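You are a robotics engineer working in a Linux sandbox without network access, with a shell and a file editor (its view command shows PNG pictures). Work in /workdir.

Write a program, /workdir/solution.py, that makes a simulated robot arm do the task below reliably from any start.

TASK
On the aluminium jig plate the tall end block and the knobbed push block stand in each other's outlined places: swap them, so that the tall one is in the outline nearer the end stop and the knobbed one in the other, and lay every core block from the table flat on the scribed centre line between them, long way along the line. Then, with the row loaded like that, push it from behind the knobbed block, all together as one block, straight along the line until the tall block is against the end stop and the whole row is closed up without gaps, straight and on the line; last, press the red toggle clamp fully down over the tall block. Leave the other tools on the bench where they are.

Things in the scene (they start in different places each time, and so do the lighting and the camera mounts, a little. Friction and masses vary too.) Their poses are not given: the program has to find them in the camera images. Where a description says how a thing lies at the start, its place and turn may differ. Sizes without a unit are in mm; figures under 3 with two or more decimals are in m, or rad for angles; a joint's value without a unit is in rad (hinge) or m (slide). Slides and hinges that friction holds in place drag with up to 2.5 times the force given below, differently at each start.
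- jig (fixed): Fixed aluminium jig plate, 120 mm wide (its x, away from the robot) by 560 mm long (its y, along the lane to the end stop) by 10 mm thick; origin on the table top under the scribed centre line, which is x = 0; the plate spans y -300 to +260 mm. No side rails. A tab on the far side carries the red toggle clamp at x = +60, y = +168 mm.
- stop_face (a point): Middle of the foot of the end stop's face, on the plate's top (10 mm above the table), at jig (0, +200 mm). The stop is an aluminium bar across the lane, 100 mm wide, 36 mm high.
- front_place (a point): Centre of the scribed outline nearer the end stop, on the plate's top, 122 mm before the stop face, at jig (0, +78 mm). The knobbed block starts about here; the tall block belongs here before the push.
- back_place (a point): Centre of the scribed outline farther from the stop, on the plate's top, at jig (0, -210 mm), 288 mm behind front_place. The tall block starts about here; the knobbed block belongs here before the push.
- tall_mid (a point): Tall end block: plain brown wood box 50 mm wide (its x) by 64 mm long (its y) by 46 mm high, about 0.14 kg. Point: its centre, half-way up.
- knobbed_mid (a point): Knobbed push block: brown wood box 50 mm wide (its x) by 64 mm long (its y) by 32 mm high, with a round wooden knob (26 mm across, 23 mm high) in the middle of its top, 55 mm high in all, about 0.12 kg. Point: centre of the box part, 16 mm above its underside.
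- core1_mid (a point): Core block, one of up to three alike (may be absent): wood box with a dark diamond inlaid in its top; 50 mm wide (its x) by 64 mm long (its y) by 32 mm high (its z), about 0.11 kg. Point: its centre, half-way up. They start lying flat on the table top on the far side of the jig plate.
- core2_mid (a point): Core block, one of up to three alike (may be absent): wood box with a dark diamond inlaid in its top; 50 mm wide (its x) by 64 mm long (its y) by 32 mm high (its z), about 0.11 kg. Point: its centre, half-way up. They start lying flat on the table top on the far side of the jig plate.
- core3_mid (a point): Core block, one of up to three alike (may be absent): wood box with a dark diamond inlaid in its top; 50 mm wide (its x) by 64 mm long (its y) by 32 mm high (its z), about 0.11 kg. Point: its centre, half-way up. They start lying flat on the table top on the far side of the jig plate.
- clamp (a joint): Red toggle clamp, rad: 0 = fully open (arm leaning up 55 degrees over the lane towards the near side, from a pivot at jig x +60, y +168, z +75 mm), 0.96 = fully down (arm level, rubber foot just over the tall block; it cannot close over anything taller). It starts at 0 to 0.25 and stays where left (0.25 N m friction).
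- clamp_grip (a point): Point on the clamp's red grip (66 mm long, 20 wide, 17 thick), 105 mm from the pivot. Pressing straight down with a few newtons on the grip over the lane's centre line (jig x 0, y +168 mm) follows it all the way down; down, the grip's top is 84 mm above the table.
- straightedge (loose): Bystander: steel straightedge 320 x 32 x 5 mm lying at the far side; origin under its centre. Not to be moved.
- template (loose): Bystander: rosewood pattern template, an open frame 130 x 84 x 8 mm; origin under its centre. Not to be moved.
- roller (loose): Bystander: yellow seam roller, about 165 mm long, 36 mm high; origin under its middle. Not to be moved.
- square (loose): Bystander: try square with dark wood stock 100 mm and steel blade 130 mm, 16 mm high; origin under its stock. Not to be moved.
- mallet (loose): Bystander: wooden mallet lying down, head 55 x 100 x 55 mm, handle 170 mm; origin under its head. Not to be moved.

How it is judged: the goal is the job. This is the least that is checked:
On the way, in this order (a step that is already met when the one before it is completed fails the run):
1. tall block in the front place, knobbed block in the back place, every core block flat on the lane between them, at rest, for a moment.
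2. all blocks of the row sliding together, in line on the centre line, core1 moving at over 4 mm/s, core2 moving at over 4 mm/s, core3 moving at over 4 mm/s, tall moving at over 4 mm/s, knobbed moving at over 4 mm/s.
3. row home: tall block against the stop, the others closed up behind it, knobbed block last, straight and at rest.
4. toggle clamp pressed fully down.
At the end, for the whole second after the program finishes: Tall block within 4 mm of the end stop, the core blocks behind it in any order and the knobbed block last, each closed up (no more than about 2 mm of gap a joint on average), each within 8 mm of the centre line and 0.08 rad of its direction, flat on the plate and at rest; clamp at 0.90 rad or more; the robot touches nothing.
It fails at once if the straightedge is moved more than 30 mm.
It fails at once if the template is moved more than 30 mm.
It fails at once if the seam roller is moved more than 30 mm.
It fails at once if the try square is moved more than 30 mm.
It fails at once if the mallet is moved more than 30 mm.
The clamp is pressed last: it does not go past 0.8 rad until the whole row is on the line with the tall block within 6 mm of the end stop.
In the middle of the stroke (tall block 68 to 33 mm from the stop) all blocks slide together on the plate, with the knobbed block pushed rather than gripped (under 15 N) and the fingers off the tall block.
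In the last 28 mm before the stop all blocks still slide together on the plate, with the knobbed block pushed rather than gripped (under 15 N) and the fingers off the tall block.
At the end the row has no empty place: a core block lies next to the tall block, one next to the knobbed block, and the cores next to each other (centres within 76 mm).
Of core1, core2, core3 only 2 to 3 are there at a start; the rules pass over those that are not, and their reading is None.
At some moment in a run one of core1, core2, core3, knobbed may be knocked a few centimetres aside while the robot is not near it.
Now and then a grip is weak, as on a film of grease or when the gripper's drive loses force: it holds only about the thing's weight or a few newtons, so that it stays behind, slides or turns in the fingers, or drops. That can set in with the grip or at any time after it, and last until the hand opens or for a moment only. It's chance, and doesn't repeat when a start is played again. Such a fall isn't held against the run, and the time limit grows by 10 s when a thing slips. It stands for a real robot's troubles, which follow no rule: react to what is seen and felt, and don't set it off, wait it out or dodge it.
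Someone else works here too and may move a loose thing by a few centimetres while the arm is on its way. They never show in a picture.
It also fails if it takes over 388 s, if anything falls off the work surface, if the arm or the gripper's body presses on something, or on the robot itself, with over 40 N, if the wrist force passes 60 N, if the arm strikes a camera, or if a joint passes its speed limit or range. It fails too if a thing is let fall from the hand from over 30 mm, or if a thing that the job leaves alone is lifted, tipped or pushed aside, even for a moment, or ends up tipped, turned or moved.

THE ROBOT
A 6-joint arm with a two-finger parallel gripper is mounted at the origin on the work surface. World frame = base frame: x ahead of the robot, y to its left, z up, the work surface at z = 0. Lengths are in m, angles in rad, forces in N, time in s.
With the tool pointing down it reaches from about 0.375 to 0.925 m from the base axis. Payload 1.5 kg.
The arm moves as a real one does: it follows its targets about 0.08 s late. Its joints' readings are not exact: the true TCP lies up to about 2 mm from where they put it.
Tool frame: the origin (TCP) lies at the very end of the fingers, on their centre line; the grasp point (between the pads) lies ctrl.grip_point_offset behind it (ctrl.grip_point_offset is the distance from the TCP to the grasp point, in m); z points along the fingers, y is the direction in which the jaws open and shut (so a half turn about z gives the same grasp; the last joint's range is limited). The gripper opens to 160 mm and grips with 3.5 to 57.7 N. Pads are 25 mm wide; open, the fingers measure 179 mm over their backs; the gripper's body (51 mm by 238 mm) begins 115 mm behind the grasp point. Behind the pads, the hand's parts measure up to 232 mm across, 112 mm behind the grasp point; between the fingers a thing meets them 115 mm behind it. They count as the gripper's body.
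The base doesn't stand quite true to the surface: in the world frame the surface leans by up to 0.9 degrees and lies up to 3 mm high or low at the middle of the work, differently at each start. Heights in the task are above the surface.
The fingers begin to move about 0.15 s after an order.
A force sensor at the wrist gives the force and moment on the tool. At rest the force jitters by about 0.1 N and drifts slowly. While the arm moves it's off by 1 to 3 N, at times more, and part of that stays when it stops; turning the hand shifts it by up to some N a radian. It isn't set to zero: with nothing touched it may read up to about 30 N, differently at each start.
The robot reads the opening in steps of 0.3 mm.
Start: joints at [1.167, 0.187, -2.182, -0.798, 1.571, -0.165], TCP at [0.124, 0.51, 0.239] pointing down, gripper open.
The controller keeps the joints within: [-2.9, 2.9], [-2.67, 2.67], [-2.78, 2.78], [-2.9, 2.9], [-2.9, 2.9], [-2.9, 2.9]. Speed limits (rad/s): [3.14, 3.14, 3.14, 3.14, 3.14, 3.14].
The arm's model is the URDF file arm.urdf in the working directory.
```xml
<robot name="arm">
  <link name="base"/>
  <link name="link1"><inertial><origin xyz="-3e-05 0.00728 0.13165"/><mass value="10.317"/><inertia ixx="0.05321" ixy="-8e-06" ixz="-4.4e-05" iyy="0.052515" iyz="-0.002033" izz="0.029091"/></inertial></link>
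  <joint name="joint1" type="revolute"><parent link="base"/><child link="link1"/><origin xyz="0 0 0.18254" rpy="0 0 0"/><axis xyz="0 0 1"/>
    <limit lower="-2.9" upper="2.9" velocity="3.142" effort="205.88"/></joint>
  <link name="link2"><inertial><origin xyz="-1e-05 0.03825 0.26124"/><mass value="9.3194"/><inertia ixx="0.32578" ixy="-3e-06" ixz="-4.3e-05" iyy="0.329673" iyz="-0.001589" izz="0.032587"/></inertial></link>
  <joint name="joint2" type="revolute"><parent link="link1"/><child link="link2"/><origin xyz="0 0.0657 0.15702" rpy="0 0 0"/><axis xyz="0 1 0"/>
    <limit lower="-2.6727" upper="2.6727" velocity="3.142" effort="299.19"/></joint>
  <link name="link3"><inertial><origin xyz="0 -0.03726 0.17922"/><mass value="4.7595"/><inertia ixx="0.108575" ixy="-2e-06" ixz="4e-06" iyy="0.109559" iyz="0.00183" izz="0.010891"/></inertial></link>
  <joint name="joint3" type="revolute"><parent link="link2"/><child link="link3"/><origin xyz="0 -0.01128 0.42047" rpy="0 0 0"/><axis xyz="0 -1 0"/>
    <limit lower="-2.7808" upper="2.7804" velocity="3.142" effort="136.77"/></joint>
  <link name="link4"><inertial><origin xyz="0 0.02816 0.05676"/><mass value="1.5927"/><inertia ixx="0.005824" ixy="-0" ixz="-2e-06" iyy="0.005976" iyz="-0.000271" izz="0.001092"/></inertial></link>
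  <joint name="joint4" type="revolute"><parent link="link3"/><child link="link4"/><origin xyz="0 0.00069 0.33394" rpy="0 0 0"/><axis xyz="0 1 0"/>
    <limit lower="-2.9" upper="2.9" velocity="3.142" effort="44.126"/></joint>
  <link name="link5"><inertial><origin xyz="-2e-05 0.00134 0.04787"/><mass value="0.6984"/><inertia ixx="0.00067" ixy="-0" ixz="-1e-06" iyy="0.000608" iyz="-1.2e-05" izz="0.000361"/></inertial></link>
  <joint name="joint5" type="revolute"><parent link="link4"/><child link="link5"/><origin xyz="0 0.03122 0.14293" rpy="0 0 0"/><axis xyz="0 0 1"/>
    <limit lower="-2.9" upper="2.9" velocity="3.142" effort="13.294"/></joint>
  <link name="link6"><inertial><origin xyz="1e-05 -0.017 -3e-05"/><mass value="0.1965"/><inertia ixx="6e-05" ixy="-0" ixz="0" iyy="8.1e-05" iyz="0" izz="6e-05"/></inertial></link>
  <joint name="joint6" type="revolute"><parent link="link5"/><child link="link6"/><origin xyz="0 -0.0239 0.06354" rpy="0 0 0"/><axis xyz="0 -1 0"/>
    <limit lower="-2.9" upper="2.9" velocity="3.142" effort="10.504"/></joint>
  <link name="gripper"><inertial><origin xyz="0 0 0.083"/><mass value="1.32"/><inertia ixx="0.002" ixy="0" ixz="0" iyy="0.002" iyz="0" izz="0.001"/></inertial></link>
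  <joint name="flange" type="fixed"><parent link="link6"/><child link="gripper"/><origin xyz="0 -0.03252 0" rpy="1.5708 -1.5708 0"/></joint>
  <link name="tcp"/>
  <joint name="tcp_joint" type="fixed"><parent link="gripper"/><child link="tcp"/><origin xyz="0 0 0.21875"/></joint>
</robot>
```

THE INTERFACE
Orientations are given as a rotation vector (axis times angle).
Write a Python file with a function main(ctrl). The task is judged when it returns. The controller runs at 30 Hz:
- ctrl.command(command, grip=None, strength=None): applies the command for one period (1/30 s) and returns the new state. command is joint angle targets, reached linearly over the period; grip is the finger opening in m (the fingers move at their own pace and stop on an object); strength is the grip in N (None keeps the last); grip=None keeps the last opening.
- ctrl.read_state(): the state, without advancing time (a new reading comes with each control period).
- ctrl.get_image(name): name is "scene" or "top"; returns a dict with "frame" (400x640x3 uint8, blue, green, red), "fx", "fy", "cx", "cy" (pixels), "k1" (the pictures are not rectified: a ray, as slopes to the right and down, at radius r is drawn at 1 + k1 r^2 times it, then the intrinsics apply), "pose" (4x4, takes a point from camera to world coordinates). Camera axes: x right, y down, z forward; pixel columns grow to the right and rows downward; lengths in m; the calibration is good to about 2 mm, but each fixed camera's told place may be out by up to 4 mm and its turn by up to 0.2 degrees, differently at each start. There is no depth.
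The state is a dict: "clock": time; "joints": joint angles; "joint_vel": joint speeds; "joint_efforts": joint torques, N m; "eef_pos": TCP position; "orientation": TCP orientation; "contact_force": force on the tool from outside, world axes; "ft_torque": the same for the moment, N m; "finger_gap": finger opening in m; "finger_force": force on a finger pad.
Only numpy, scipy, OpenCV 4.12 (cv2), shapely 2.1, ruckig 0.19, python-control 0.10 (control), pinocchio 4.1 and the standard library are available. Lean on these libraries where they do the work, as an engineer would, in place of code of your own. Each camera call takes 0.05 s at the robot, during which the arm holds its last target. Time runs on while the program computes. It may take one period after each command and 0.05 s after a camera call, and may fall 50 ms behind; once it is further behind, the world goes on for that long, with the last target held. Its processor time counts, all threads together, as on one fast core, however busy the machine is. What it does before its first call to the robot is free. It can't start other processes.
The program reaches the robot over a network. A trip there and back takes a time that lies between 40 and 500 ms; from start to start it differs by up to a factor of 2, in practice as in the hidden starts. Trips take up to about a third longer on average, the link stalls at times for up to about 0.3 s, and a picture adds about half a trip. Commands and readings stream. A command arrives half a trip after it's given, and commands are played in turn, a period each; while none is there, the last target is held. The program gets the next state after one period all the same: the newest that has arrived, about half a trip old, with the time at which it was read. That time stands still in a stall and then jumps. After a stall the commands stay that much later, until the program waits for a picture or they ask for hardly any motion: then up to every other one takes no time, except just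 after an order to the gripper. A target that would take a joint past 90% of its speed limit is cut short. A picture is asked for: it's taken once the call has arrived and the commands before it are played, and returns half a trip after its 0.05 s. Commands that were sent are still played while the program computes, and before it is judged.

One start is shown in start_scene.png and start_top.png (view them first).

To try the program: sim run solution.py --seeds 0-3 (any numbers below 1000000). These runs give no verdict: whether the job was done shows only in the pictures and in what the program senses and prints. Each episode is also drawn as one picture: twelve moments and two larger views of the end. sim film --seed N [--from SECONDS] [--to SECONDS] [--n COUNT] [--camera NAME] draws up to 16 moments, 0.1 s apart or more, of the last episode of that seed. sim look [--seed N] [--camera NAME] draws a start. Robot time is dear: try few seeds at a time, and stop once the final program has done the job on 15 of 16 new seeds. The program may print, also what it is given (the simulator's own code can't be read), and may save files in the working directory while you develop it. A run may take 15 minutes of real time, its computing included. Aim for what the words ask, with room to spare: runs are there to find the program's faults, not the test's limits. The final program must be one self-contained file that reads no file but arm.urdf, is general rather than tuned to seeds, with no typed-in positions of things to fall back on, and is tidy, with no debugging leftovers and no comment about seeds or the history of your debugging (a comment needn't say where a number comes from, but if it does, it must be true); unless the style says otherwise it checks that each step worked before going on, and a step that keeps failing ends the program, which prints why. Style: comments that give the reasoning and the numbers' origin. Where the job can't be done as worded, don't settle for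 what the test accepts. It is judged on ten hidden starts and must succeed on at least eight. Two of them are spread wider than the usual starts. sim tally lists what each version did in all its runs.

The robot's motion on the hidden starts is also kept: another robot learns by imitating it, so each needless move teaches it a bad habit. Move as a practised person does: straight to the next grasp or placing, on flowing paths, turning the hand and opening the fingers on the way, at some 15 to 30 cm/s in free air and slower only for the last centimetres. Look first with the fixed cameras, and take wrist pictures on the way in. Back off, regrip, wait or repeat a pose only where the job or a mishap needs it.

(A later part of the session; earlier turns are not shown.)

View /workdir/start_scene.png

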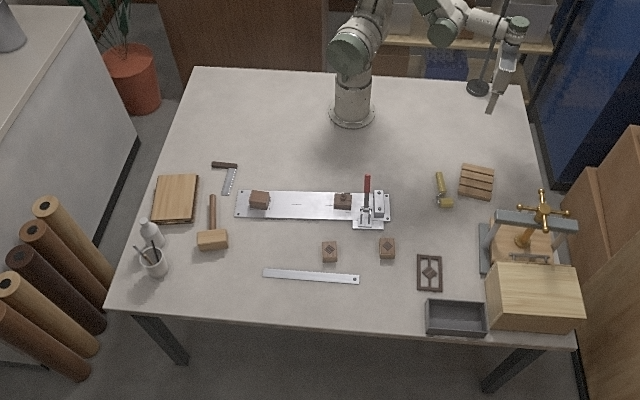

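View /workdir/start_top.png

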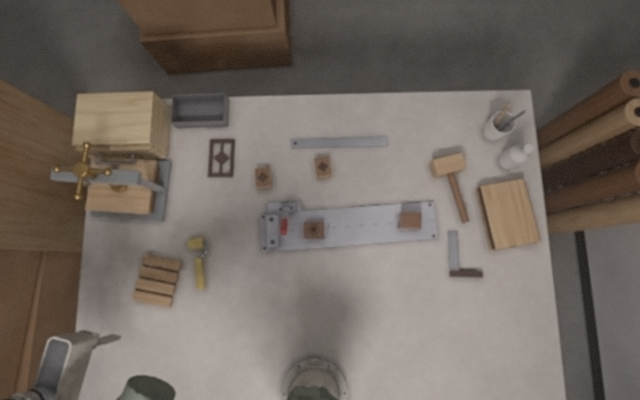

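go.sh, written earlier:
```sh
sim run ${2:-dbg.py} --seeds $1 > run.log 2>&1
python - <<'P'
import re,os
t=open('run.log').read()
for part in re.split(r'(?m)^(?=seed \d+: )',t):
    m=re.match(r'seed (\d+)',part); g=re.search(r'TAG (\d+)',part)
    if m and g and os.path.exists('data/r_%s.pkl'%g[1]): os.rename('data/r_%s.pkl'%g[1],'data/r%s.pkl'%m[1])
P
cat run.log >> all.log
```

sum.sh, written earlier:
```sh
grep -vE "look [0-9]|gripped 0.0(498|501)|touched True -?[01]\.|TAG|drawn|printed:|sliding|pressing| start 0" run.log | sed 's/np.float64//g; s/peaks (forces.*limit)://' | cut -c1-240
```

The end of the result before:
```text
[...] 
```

```bash
cd /workdir && wc -l solution.py && sed -n 1,520p solution.py
```

```bash
cd /workdir && sed -n 520,960p solution.py
```

```bash
cd /workdir && sed -n 960,1420p solution.py; cat dbg.py; cat go.sh dev/sum.sh
```

```text
1380 solution.py
"""Load a row of blocks on the jig, push it home and clamp it.

Everything is planned in the jig's frame (x across the lane, y along it, z up from the table),
in metres. The cameras are tied to that frame by the jig's screws, so blocks are measured
against the jig itself; the jig's place in the robot's frame is refined with each block set down.
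The program looks, does the next thing the picture calls for, and looks again, so a block that
was moved, knocked or dropped is just a block that is not yet in its place.

Numbers marked (task) come from the task's text, (measured) from pictures and readings of this
cell; the rest are design choices, explained where they stand.
"""
from collections import Counter, deque
from dataclasses import dataclass, replace
from itertools import product

import cv2
import numpy as np
import pinocchio as pin
import ruckig
import shapely
from scipy.ndimage import gaussian_filter1d
from scipy.optimize import least_squares
from scipy.spatial import cKDTree
from shapely.geometry import Polygon, box

cv2.setNumThreads(1)  # all threads' time is charged, so more of them gain nothing

# ---- The jig and the blocks (task) ----
PLATE = box(-0.060, -0.300, 0.060, 0.260)
PLATE_TOP = 0.010
STOP_Y, FRONT_Y, BACK_Y = 0.200, 0.078, -0.210
WIDTH, LENGTH = 0.050, 0.064
HEIGHT = {"tall": 0.046, "knobbed": 0.032, "core": 0.032}
KNOB_RADIUS, KNOB_HEIGHT = 0.013, 0.023
CLAMP_PIVOT = np.array([0.060, 0.168, 0.075])
CLAMP_DOWN = 0.96       # rad; also the open arm's slope, as it ends level
CLAMP_DOWN_TOP = 0.084
MALLET_TOP = 0.055      # the highest of the loose tools

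# ---- Details the task does not give (measured) ----
SCREWS = np.array([[50, -285, 10], [-50, -285, 10], [50, 250, 10], [-50, 250, 10],
                   [35, 218, 46], [-35, 218, 46]]) / 1000  # four in the plate, two in the stop
TAB = box(0.060, 0.124, 0.095, 0.235)
STOP = (-0.050, STOP_Y, 0.0), (0.050, 0.236, 0.046)  # opposite corners
CLAMP_POST = (0.045, 0.143, 0.0), (0.092, 0.193, 0.090)
CLAMP_GRIP = (0.070, 0.120)  # the stretch of the arm, from the pivot, that shows as pure red
DIAMOND = 0.018              # half the diagonal of a core's inlay
COLOUR_BLUR = 1.9            # pixels (sigma); brightness is much sharper than colour

# ---- The hand (task; the fingers' section is rounded up from 25 x 9.5 mm at the pads) ----
PERIOD = 1 / 30
MIN_REACH = 0.375
PAD_WIDTH = 0.025
FINGER = np.array([0.012, 0.028])  # along the jaws' travel, and across it
BODY = np.array([0.238, 0.051])
BODY_ABOVE_TIPS = 0.123

# ---- How it moves ----
SPEED, LIFT_SPEED = 0.28, 0.20  # m/s in free air, across and up or down
GRIP_FORCE = 12.0     # N: nine times a block's weight, yet a block that lands early slides at about 20 N
GRIP_HEIGHT = 0.014   # fingertips above a block's underside: pads well on it, clear of the flat tools
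SLIDE = 0.018         # so a core can slide this far down the fingers before it drops
SQUEEZE = 0.010       # the jaws aim this far inside a block: a loss shows, and they cannot snag the knob
CLEARANCE = 0.012     # kept from everything while travelling
CREEP = 0.005         # m/s, for making contact: news of one takes 0.35 s to act on (measured)
PUSH_OPENING = 0.026  # the two fingers bear near the edges of the block's 50 mm end
ARC_START = 1.38      # rad above level: the clamp stroke starts about 25 mm short of the open grip
TRIES = 5             # of one step, before giving up
MAX_STEPS = 50        # approaches and moves in loading the row; 13 do it when nothing goes wrong

UP = np.array([0, 0, 1.0, 0])  # hand poses are (x, y, z, yaw); at yaw 0 the jaws close across the lane
ALONG = np.array([0, 1.0, 0, 0])


class Failure(Exception):
    """A step that cannot be done or keeps failing; the text says which."""


class Mishap(Exception):
    """Something unexpected was felt at a hand pose; the step is given up and the scene looked at afresh."""

    def __init__(self, text, pose):
        super().__init__(text)
        self.pose = pose


class Bump(Mishap):
    """The wrist felt a force."""


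class Loss(Mishap):
    """The jaws are not at the size of the block they should hold."""


def turn(angle):
    c, s = np.cos(angle), np.sin(angle)
    return np.array([[c, -s, 0], [s, c, 0], [0, 0, 1]])


def wrap_half(angle):
    """Blocks and the hand look the same after half a turn: reduce to -90..90 degrees."""
    return (angle + np.pi / 2) % np.pi - np.pi / 2


def shifted(frame, delta):
    """The frame moved by delta = (translation, rotation vector) along its own axes."""
    return frame * pin.SE3(pin.exp3(np.array(delta[3:])), np.array(delta[:3]))


def transform(frame, points):
    return points @ frame.rotation.T + frame.translation


def cuboid(low, high):
    return np.array(list(product(*zip(low, high))))


def clamp_arm(angle, start, end):
    """Corners of a stretch of the clamp's arm, 20 wide and 17 thick (task), at a joint angle."""
    corners = cuboid((-end, -0.010, -0.0085), (-start, 0.010, 0.0085))
    return corners @ pin.exp3(np.array([0, CLAMP_DOWN - angle, 0])).T + CLAMP_PIVOT


# ======================================================================================
# Cameras and the jig
# ======================================================================================

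def project(image, pose, points):
    """Pixels of points; pose is the camera's, in the points' frame."""
    local = (points - pose.translation) @ pose.rotation
    slope = local[..., :2] / local[..., 2:]
    slope = slope * (1 + image["k1"] * (slope ** 2).sum(-1, keepdims=True))
    return slope * [image["fx"], image["fy"]] + [image["cx"], image["cy"]]


def unproject(image, pose, pixels, z):
    """Points at height z that are drawn at the pixels."""
    drawn = (np.asarray(pixels, float) - [image["cx"], image["cy"]]) / [image["fx"], image["fy"]]
    slope = drawn
    for _ in range(4):
        slope = drawn / (1 + image["k1"] * (slope ** 2).sum(-1, keepdims=True))
    ray = np.concatenate([slope, np.ones_like(slope[..., :1])], -1) @ pose.rotation.T
    return pose.translation + ray * (z - pose.translation[2]) / ray[..., 2:]


def dark_spots(image):
    """Sub-pixel places and contrasts of small spots that are darker than all their surroundings."""
    grey = cv2.GaussianBlur(image["frame"].astype(np.float32).mean(2), (0, 0), 0.9)
    # Closing along a line fills a spot whatever its direction, but not an edge or scribe mark.
    lines = [np.ones((1, 9)), np.ones((9, 1)), np.eye(7), np.eye(7)[::-1]]
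    around = np.min([cv2.morphologyEx(grey, cv2.MORPH_CLOSE, k.astype(np.uint8)) for k in lines], 0)
    contrast = (around - grey) / (around + 10)
    darkest = (grey == cv2.erode(grey, np.ones((3, 3)))) & (contrast > 0.04)
    v, u = np.array(np.nonzero(darkest[1:-1, 1:-1])) + 1

    def vertex(before, after):
        return 0.5 * (before - after) / (before + after - 2 * grey[v, u] + 1e-6)

    return np.c_[u + vertex(grey[v, u - 1], grey[v, u + 1]),
                 v + vertex(grey[v - 1, u], grey[v + 1, u])], contrast[v, u]


def screw_matches(image):
    """The likeliest readings of one picture: (score, jig frame, screw pixels, which were seen)."""
    pose = pin.SE3(image["pose"])
    pixels, contrast = dark_spots(image)
    spots = unproject(image, pose, pixels, PLATE_TOP)
    keep = np.nonzero((spots[:, 0] > 0.15) & (np.hypot(spots[:, 0], spots[:, 1]) < 0.95))[0]  # in reach
    keep = keep[np.argsort(-contrast[keep])[:200]]
    pixels, contrast, spots = pixels[keep], contrast[keep], spots[keep]
    tree, spans = cKDTree(pixels), spots[None] - spots[:, None]
    matches = []
    # Any two spots as far apart as a back and a front screw propose a jig; the others vote.
    for back, front in product(SCREWS[:2], SCREWS[2:4]):
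        span = front - back
        fits = (abs(np.linalg.norm(spans, axis=2) - np.linalg.norm(span)) < 0.009) & (spans[..., 1] > 0.3)
        for i, j in zip(*np.nonzero(fits)):
            rotation = turn(np.arctan2(spans[i, j, 1], spans[i, j, 0]) - np.arctan2(span[1], span[0]))
            frame = pin.SE3(rotation, (spots[i] + spots[j] - rotation @ (back + front)) / 2)
            miss, index = tree.query(project(image, pose, transform(frame, SCREWS)))
            score = np.sum(np.clip(1 - (miss / 2.5) ** 2, 0, 1) * np.minimum(contrast[index] / 0.2, 1))
            matches.append((score, frame, pixels[index], miss < 2))
    return sorted(matches, key=lambda match: -match[0])[:20]


def locate_jig(images):
    """Fit the jig's frame and both cameras' mounting errors to the screws in both pictures.

    Returns the frame, its covariance (along its own axes) and the cameras' poses in it.
    """
    # The two told camera poses put the jig up to 16 mm apart (measured); 30 mm is the same jig.
    pairs = [pair for pair in product(*(screw_matches(image) for image in images.values()))
             if np.linalg.norm(pair[0][1].translation - pair[1][1].translation) < 0.03
             and min(match[3].sum() for match in pair) >= 4]
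    if not pairs:
        raise Failure("the jig's screws were not found in both pictures")
    pair = max(pairs, key=lambda p: p[0][0] + p[1][0])
    guess = pair[0][1]
    # Spreads are about half the limits (task): surface 3 mm and 0.9 deg, cameras 4 mm and 0.2 deg.
    spread = np.r_[1, 1, 0.0018, 0.007, 0.007, 1, np.tile([0.0023] * 3 + [0.0018] * 3, 2)]

    def cameras(p):
        return {name: shifted(guess, p[:6]).inverse() * shifted(pin.SE3(image["pose"]), delta)
                for (name, image), delta in zip(images.items(), p[6:].reshape(2, 6))}

    def residuals(p):
        misses = [(project(images[name], pose, SCREWS[seen]) - pixels[seen]).ravel()
                  for (name, pose), (_, _, pixels, seen) in zip(cameras(p).items(), pair)]
        # A screw is placed to about 0.2 px; arcsinh mutes one that is half hidden or in glare.
        return np.r_[1.5 * np.arcsinh(np.concatenate(misses) / 0.2 / 1.5), p / spread]

    fit = least_squares(residuals, np.zeros(18), method="lm")
    return shifted(guess, fit.x[:6]), np.linalg.inv(fit.jac.T @ fit.jac)[:6, :6], cameras(fit.x)


# ======================================================================================
# Blocks in pictures
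# ======================================================================================

SQUARE = np.array([[1, 1, 0], [-1, 1, 0], [-1, -1, 0], [1, -1, 0]]) / 2
CIRCLE = np.array([[np.cos(a), np.sin(a), 0] for a in np.arange(12) * np.pi / 6])


@dataclass(eq=False)
class Block:
    kind: str
    pose: np.ndarray   # x, y, yaw; yaw 0 is long way along the lane
    seen: bool = True  # measured in the latest picture
    trust: tuple = (1, 1, 1)  # how many pictures the x, y and yaw are worth
    missing: bool = False     # known not to be at pose, which is only where to start searching

    @property
    def size(self):
        return np.array([WIDTH, LENGTH, HEIGHT[self.kind]])

    @property
    def floor(self):
        """Height of what it rests on: the plate if its middle is over the plate, else the table."""
        x0, y0, x1, y1 = PLATE.bounds
        return PLATE_TOP if x0 < self.pose[0] < x1 and y0 < self.pose[1] < y1 else 0.0

    @property
    def top(self):
        return self.floor + self.size[2] + (KNOB_HEIGHT if self.kind == "knobbed" else 0)

    def at(self, pose):
        return replace(self, pose=np.array(pose, float))

    def placed(self, points, floor=None):
        return points @ turn(self.pose[2]).T + [*self.pose[:2], self.floor if floor is None else floor]

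    def footprint(self):
        return Polygon(self.placed(SQUARE * self.size)[:, :2])

    def distance(self, other):
        return np.linalg.norm(self.pose[:2] - other.pose[:2])

    def is_at(self, pose, across, along, turned):
        miss = self.pose - pose
        return abs(miss[0]) < across and abs(miss[1]) < along and abs(wrap_half(miss[2])) < turned

    def expect(self, pose, trust=(0, 0, 0), missing=False):
        """Note where the hand has left it."""
        self.pose, self.seen, self.trust, self.missing = np.array(pose, float), False, trust, missing

    def observe(self, pose):
        """Average a measurement in, unless the block has plainly moved.

        A block is only some 16 pixels long: one picture can be 3 mm or 0.09 rad out (measured).
        """
        trust = np.array(self.trust) * self.is_at(pose, 0.004, 0.004, 0.12)
        change = np.r_[pose[:2] - self.pose[:2], wrap_half(pose[2] - self.pose[2])]
        self.pose, self.trust = self.pose + change / (trust + 1), tuple(np.minimum(trust + 1, 4))
        self.seen, self.missing = True, False

    def facets(self, eye, floor=None):
        """Convex point sets: the box's faces that are turned to the eye, and the marks on its top."""
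        up = np.array([0, 0, self.size[2]])
        base = self.placed(SQUARE * self.size, floor)
        faces = [base + up]
        for a, b in zip(base, base[[1, 2, 3, 0]]):
            if (b[1] - a[1]) * (eye[0] - a[0]) > (b[0] - a[0]) * (eye[1] - a[1]):
                faces.append(np.array([a, b, b + up, a + up]))
        marks = []
        if self.kind == "core":
            marks = [CIRCLE[::3] * DIAMOND]
        elif self.kind == "knobbed":
            cap = CIRCLE * KNOB_RADIUS + [0, 0, KNOB_HEIGHT]
            marks = [np.r_[CIRCLE * KNOB_RADIUS, cap], cap]
        return faces, [self.placed(mark + up, floor) for mark in marks]


class View:
    """One picture, reduced to what tells wood from bench.

    Table, plate and their shadows are nearly grey, glare adds grey, and the sensor's noise is
    alike in all three colours, so red minus blue shows the wood and little else.
    """

    def __init__(self, image, pose, in_the_way):
        self.image, self.pose = image, pose
        blue, green, red = cv2.split(image["frame"].astype(np.float32))
        light = cv2.GaussianBlur(blue + green + red, (0, 0), 1.0) / 3 + 5
        self.grey = np.log(green + red + 30)
        self.glare = red > 250  # clipped, so its colour is lost
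        self.hidden = self.mask(in_the_way)
        plate = self.mask([cuboid((*part.bounds[:2], 0), (*part.bounds[2:], PLATE_TOP)) for part in (PLATE, TAB)])
        bench = self.mask([cuboid((-0.15, -0.35, 0), (0.25, 0.30, 0))]) & ~plate
        clear = ~(self.glare | self.hidden)
        # The plate is a little bluer than the table. In glare little of it is left, so keep wood out.
        tint = (red - blue) / light
        bench &= clear
        metal = plate & clear & (tint < np.median(tint[bench]) + 0.02)

        def untinted(colour):
            tints = [np.median(colour[area] / light[area]) for area in (metal if metal.sum() > 50 else bench, bench)]
            return (colour - np.where(plate, *tints).astype(np.float32) * light) * ~self.glare

        self.colour, self.redness = untinted(red - blue), untinted(red - green)
        # Wood in glare is as little as 0.1 saturated (measured); its edge is where that has halved.
        saturation = np.minimum(self.colour / light, 0.45)
        self.wood = saturation > np.maximum(0.055, 0.5 * cv2.dilate(saturation, np.ones((5, 5))))

    def pixels(self, points):
        return project(self.image, self.pose, points)

    def mask(self, solids):
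        """Pixels covered by convex solids, each given by its corners."""
        mask = np.zeros(self.image["frame"].shape[:2], np.uint8)
        for corners in solids:
            hull = cv2.convexHull(np.round(self.pixels(corners) * 16).astype(np.int32))
            cv2.fillConvexPoly(mask, hull, 1, shift=4)
        return mask > 0

    def outlines(self, blocks):
        return self.mask([np.concatenate(sum(block.facets(self.pose.translation), [])) for block in blocks])

    def visible_share(self, block):
        outline = self.outlines([block])
        return np.count_nonzero(outline & ~self.hidden) / max(np.count_nonzero(outline), 1)

    def spill(self, block):
        """Share of wood in a band 2 to 4 pixels outside the block's outline."""
        outline = self.outlines([block]).astype(np.uint8)
        band = cv2.dilate(outline, np.ones((7, 7))) > cv2.dilate(outline, np.ones((3, 3)))
        return self.wood[band].mean()

    def cover(self, points, grid):
        """How much of each pixel in grid a convex point set covers, blurred as the colours are."""
        hull = cv2.convexHull(self.pixels(points).astype(np.float32))[:, 0]
        edges = np.concatenate([hull[1:], hull[:1]]) - hull
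        normals = np.array([-edges[:, 1], edges[:, 0]]) / (np.hypot(*edges.T) + 1e-9)
        inside = normals.T @ grid.T - (hull * normals.T).sum(1)[:, None]
        if len(hull) > 4:  # many blunt corners: only the nearest edge counts
            inside = inside.min(0, keepdims=True)
        steps = 0.5 + 0.5 * np.tanh(inside * (0.85 / COLOUR_BLUR))  # close to a Gaussian-blurred edge
        if len(hull) == 4:  # opposite edges combine by sum, which keeps thin faces faint
            steps = np.maximum(steps[:2] + steps[2:] - 1, 0)
        return steps.prod(0)

    def layers(self, block, grid, floor=None):
        """The block's outline and one layer for each evenly coloured part of it."""
        faces, marks = block.facets(self.pose.translation, floor)
        # The bench throws back a little of each side's colour, as if the side went on below it.
        mirrored = [side * [1, 1, -1] + [0, 0, 2 * side[0, 2]] for side in faces[1:]]
        layers = [self.cover(points, grid) for points in faces + mirrored + marks]
        return np.minimum(sum(layers[:len(faces)]), 1), layers

    def window(self, points, margin):
        """Slices and pixel coordinates of the part of the picture around some points."""
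        corners, size = self.pixels(points), np.array(self.wood.shape[::-1])
        u0, v0 = np.clip(corners.min(0) - margin, 0, size - 2).astype(int)
        u1, v1 = np.clip(corners.max(0) + margin + 1, 2, size).astype(int)
        return np.s_[v0:v1, u0:u1], np.stack(np.meshgrid(np.arange(u0, u1), np.arange(v0, v1)), -1).astype(np.float32)

    def search(self, block, others, span, count):
        """Rough poses within span (x, y) of the block's, best first, at which it explains most wood."""
        middle = np.array([*block.pose[:2], block.floor + block.size[2] / 2])
        area, grid = self.window(middle + SQUARE * [2 * span[0], 2 * span[1], 0], 16)
        # Wood speaks for a pose and bare bench against; what is hidden or taken says nothing.
        silent = self.hidden | (self.outlines(others) & self.wood)
        votes = (np.where(self.wood[area], 1, -1) * ~silent[area]).astype(np.float32)
        stencil = self.pixels(middle) + np.mgrid[-19:20, -19:20].T.reshape(-1, 2)
        yaws, scores = np.arange(12) * np.pi / 12, []
        for yaw in yaws:
            faces = block.at([*block.pose[:2], yaw]).facets(self.pose.translation)[0]
            inside = (self.cover(np.concatenate(faces), stencil) > 0.5).reshape(39, 39).astype(np.float32)
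            rim = cv2.dilate(inside, np.ones((5, 5))) - inside  # wood here means a larger thing
            scores.append(cv2.filter2D(votes, -1, (inside - 0.7 * rim) / inside.sum(), borderType=cv2.BORDER_CONSTANT))
        best, poses = np.max(scores, 0), []
        if block.kind == "core":  # in an unbroken row only the inlay, a dip in the colour, shows where it is
            around = cv2.morphologyEx(self.colour[area], cv2.MORPH_CLOSE, np.ones((11, 11)))
            dip = self.wood[area] * (around - self.colour[area]) / np.maximum(around, 5)
            du, dv = np.round(self.pixels(middle) - self.pixels(middle + [0, 0, block.size[2] / 2])).astype(int)
            best += 0.7 * np.roll(np.minimum(dip, 0.3), (dv, du), (0, 1))
        while len(poses) < count and best.max() > 0.3:
            v, u = np.unravel_index(best.argmax(), best.shape)
            point = unproject(self.image, self.pose, grid[v, u], middle[2])
            if np.all(abs(point - middle)[:2] < span):
                poses.append(np.array([*point[:2], wrap_half(yaws[np.argmax([s[v, u] for s in scores])])]))
            cv2.circle(best, (int(u), int(v)), 9, 0, -1)
        return poses

    def clamp_angle(self):
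        """The angle at which the drawn grip best covers the picture's red."""
        area, grid = self.window(np.concatenate([clamp_arm(a, *CLAMP_GRIP) for a in (0, 0.5, CLAMP_DOWN)]), 6)
        red = np.maximum(self.redness[area] - 0.7 * self.colour[area], 0).ravel()  # wood gives about 0
        angles = np.arange(0.4, 1.2, 0.02)
        covers = np.array([self.cover(clamp_arm(a, *CLAMP_GRIP), grid.reshape(-1, 2)) for a in angles])
        return angles[np.argmax(covers @ red / np.linalg.norm(covers, axis=1))]


class Patch:
    """The pixels around one block in one view, with its neighbours drawn in."""

    def __init__(self, view, block, others):
        area, grid = view.window(np.concatenate(block.facets(view.pose.translation)[0]), 5)
        usable = ~view.hidden[area]
        self.view, self.floor, self.grid = view, block.floor, grid[usable]
        self.colour, self.redness, self.wood, self.glare = (
            layer[area][usable] for layer in (view.colour, view.redness, view.wood, view.glare))
        near = [other for other in others if block.distance(other) < 0.11]
        self.neighbours = [view.layers(other, self.grid) for other in near]
        self.order = np.argsort([np.linalg.norm(b.pose[:2] - view.pose.translation[:2]) for b in [block] + near])

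    def draw(self, block):
        """Fit a colour to every layer; returns the pixels' errors, the block's outline and colours."""
        drawn = [self.view.layers(block, self.grid, self.floor)] + self.neighbours
        uncovered, columns = np.ones(len(self.grid)), []
        for index in self.order:  # nearest to the camera first, hiding what is behind it
            outline, parts = drawn[index]
            if index == 0:
                own = slice(len(columns), len(columns) + len(parts))
            columns += [part * uncovered for part in parts]
            uncovered = uncovered * np.minimum(2 - 2 * outline, 1)
        basis = np.array(columns + [np.ones(len(self.grid))]) * ~self.glare
        colours = np.linalg.solve(basis @ basis.T + 0.02 * np.eye(len(basis)), basis @ self.colour)
        # Glare has no colour to match, but it is the plate's: the block must not reach into it.
        overreach = self.glare * np.maximum(2 * drawn[0][0] - 1, 0) * colours[own][0]
        return colours @ basis - self.colour + overreach, drawn[0][0], colours[own]


@dataclass
class Fit:
    block: Block
    misfit: float = np.inf  # share of the outline that is not wood, plus the relative colour error
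    mark: float = 0.0       # how much weaker the colour of the mark on top is than the top's
    hue: float = 0.0        # (red - green) / (red - blue)

    def within(self, misfit):
        """Blocks have a hue near 0.6 and a core's inlay is over 0.2 weaker than its top (measured)."""
        return self.misfit < misfit and self.hue > 0.45 and (self.block.kind != "core" or self.mark > 0.12)

    def cost(self, expected):
        """Blocks look much alike, so of two explanations the one nearer the expected pose is the likelier."""
        turned = abs(wrap_half(self.block.pose[2] - expected.pose[2]))
        return self.misfit + 2 * self.block.distance(expected) + 0.07 * turned


def fit_block(block, views, others):
    """Move a drawn block until its colours match the pictures'."""
    steps = np.array([0.0005, 0.0005, 0.015])  # about a seventh of a pixel each
    for _ in range(2):  # a second pass recentres the window if the block was well off
        patches = [Patch(view, block, others) for view in views]
        pose = start = block.pose

        def errors(trial):
            return np.concatenate([patch.draw(block.at(trial))[0] for patch in patches])

        for _ in range(6):  # Gauss-Newton, held to a pixel and a half per step
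            error = errors(pose)
            slopes = np.array([errors(pose + step) - error for step in np.diag(steps)])
            move = -np.linalg.solve(slopes @ slopes.T + 0.1 * np.eye(3), slopes @ error)
            pose = pose + steps * move / max(1, abs(move).max() / 10)
            if abs(move).max() < 0.7:
                break
        block = block.at([*pose[:2], wrap_half(pose[2])])
        if np.linalg.norm(pose[:2] - start[:2]) < 0.005:
            break
    grades = []
    for patch in patches:
        error, outline, colours = patch.draw(block)
        inside = outline > 0.65
        strength = patch.colour[inside].mean() if inside.sum() >= 20 else 0
        if min(strength, colours[0]) < 4:
            return Fit(block)
        rough = np.sqrt(np.mean(error[outline > 0.03] ** 2)) / strength
        grades.append([1 - patch.wood[inside].mean() + rough, -colours[-1] / colours[0],
                       patch.redness[inside].mean() / strength])
    return Fit(block, *np.mean(grades, 0))


def fit_both_ways(block, views, others):
    """An outline alone leaves it open which way is the long one, so fit both."""
    return [fit_block(block.at(block.pose + [0, 0, quarter]), views, others) for quarter in (0, np.pi / 2)]


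def sharpen(block, view):
    """Correct a colour fit with the brightness edges of the block's top and inlay."""
    steps = np.array([0.001, 0.001, 0.02])
    across, along = np.arange(-3, 3.01, 0.25), np.linspace(0.15, 0.85, 8)

    def edge_points(pose):
        faces, marks = block.at(pose).facets(view.pose.translation, block.floor)
        rings = [view.pixels(ring) for ring in faces[:1] + marks if len(ring) == 4]
        starts, ends = np.concatenate(rings), np.concatenate([np.roll(ring, -1, 0) for ring in rings])
        return starts[:, None] + along[:, None] * (ends - starts)[:, None]

    points = edge_points(block.pose)
    tangents = points[:, -1] - points[:, 0]
    normals = (tangents[:, ::-1] * [1, -1] / np.linalg.norm(tangents, axis=1, keepdims=True))[:, None]
    # How far each half edge moves across itself, in pixels, for a step in x, y and yaw.
    rates = np.array([((edge_points(block.pose + step) - points) * normals).sum(2).reshape(-1, 4).mean(1)
                      for step in np.diag(steps)]).T
    rays = (points[:, :, None] + across[:, None] * normals[:, :, None]).astype(np.float32).reshape(-1, len(across), 2)
    profiles = cv2.remap(view.grey, rays, None, cv2.INTER_CUBIC).reshape(-1, 4, len(across)).mean(1)
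    hidden = cv2.remap(view.hidden.astype(np.uint8), rays, None, cv2.INTER_NEAREST).reshape(len(rates), -1).any(1)
    strengths = abs(gaussian_filter1d(profiles, 2, order=1, mode="nearest"))
    strengths /= strengths.max(1, keepdims=True) + 0.015  # each clear half edge has about one vote
    trials = np.mgrid[-5:5.1:0.5, -5:5.1:0.5, -4:4.1:0.5].reshape(3, -1).T
```

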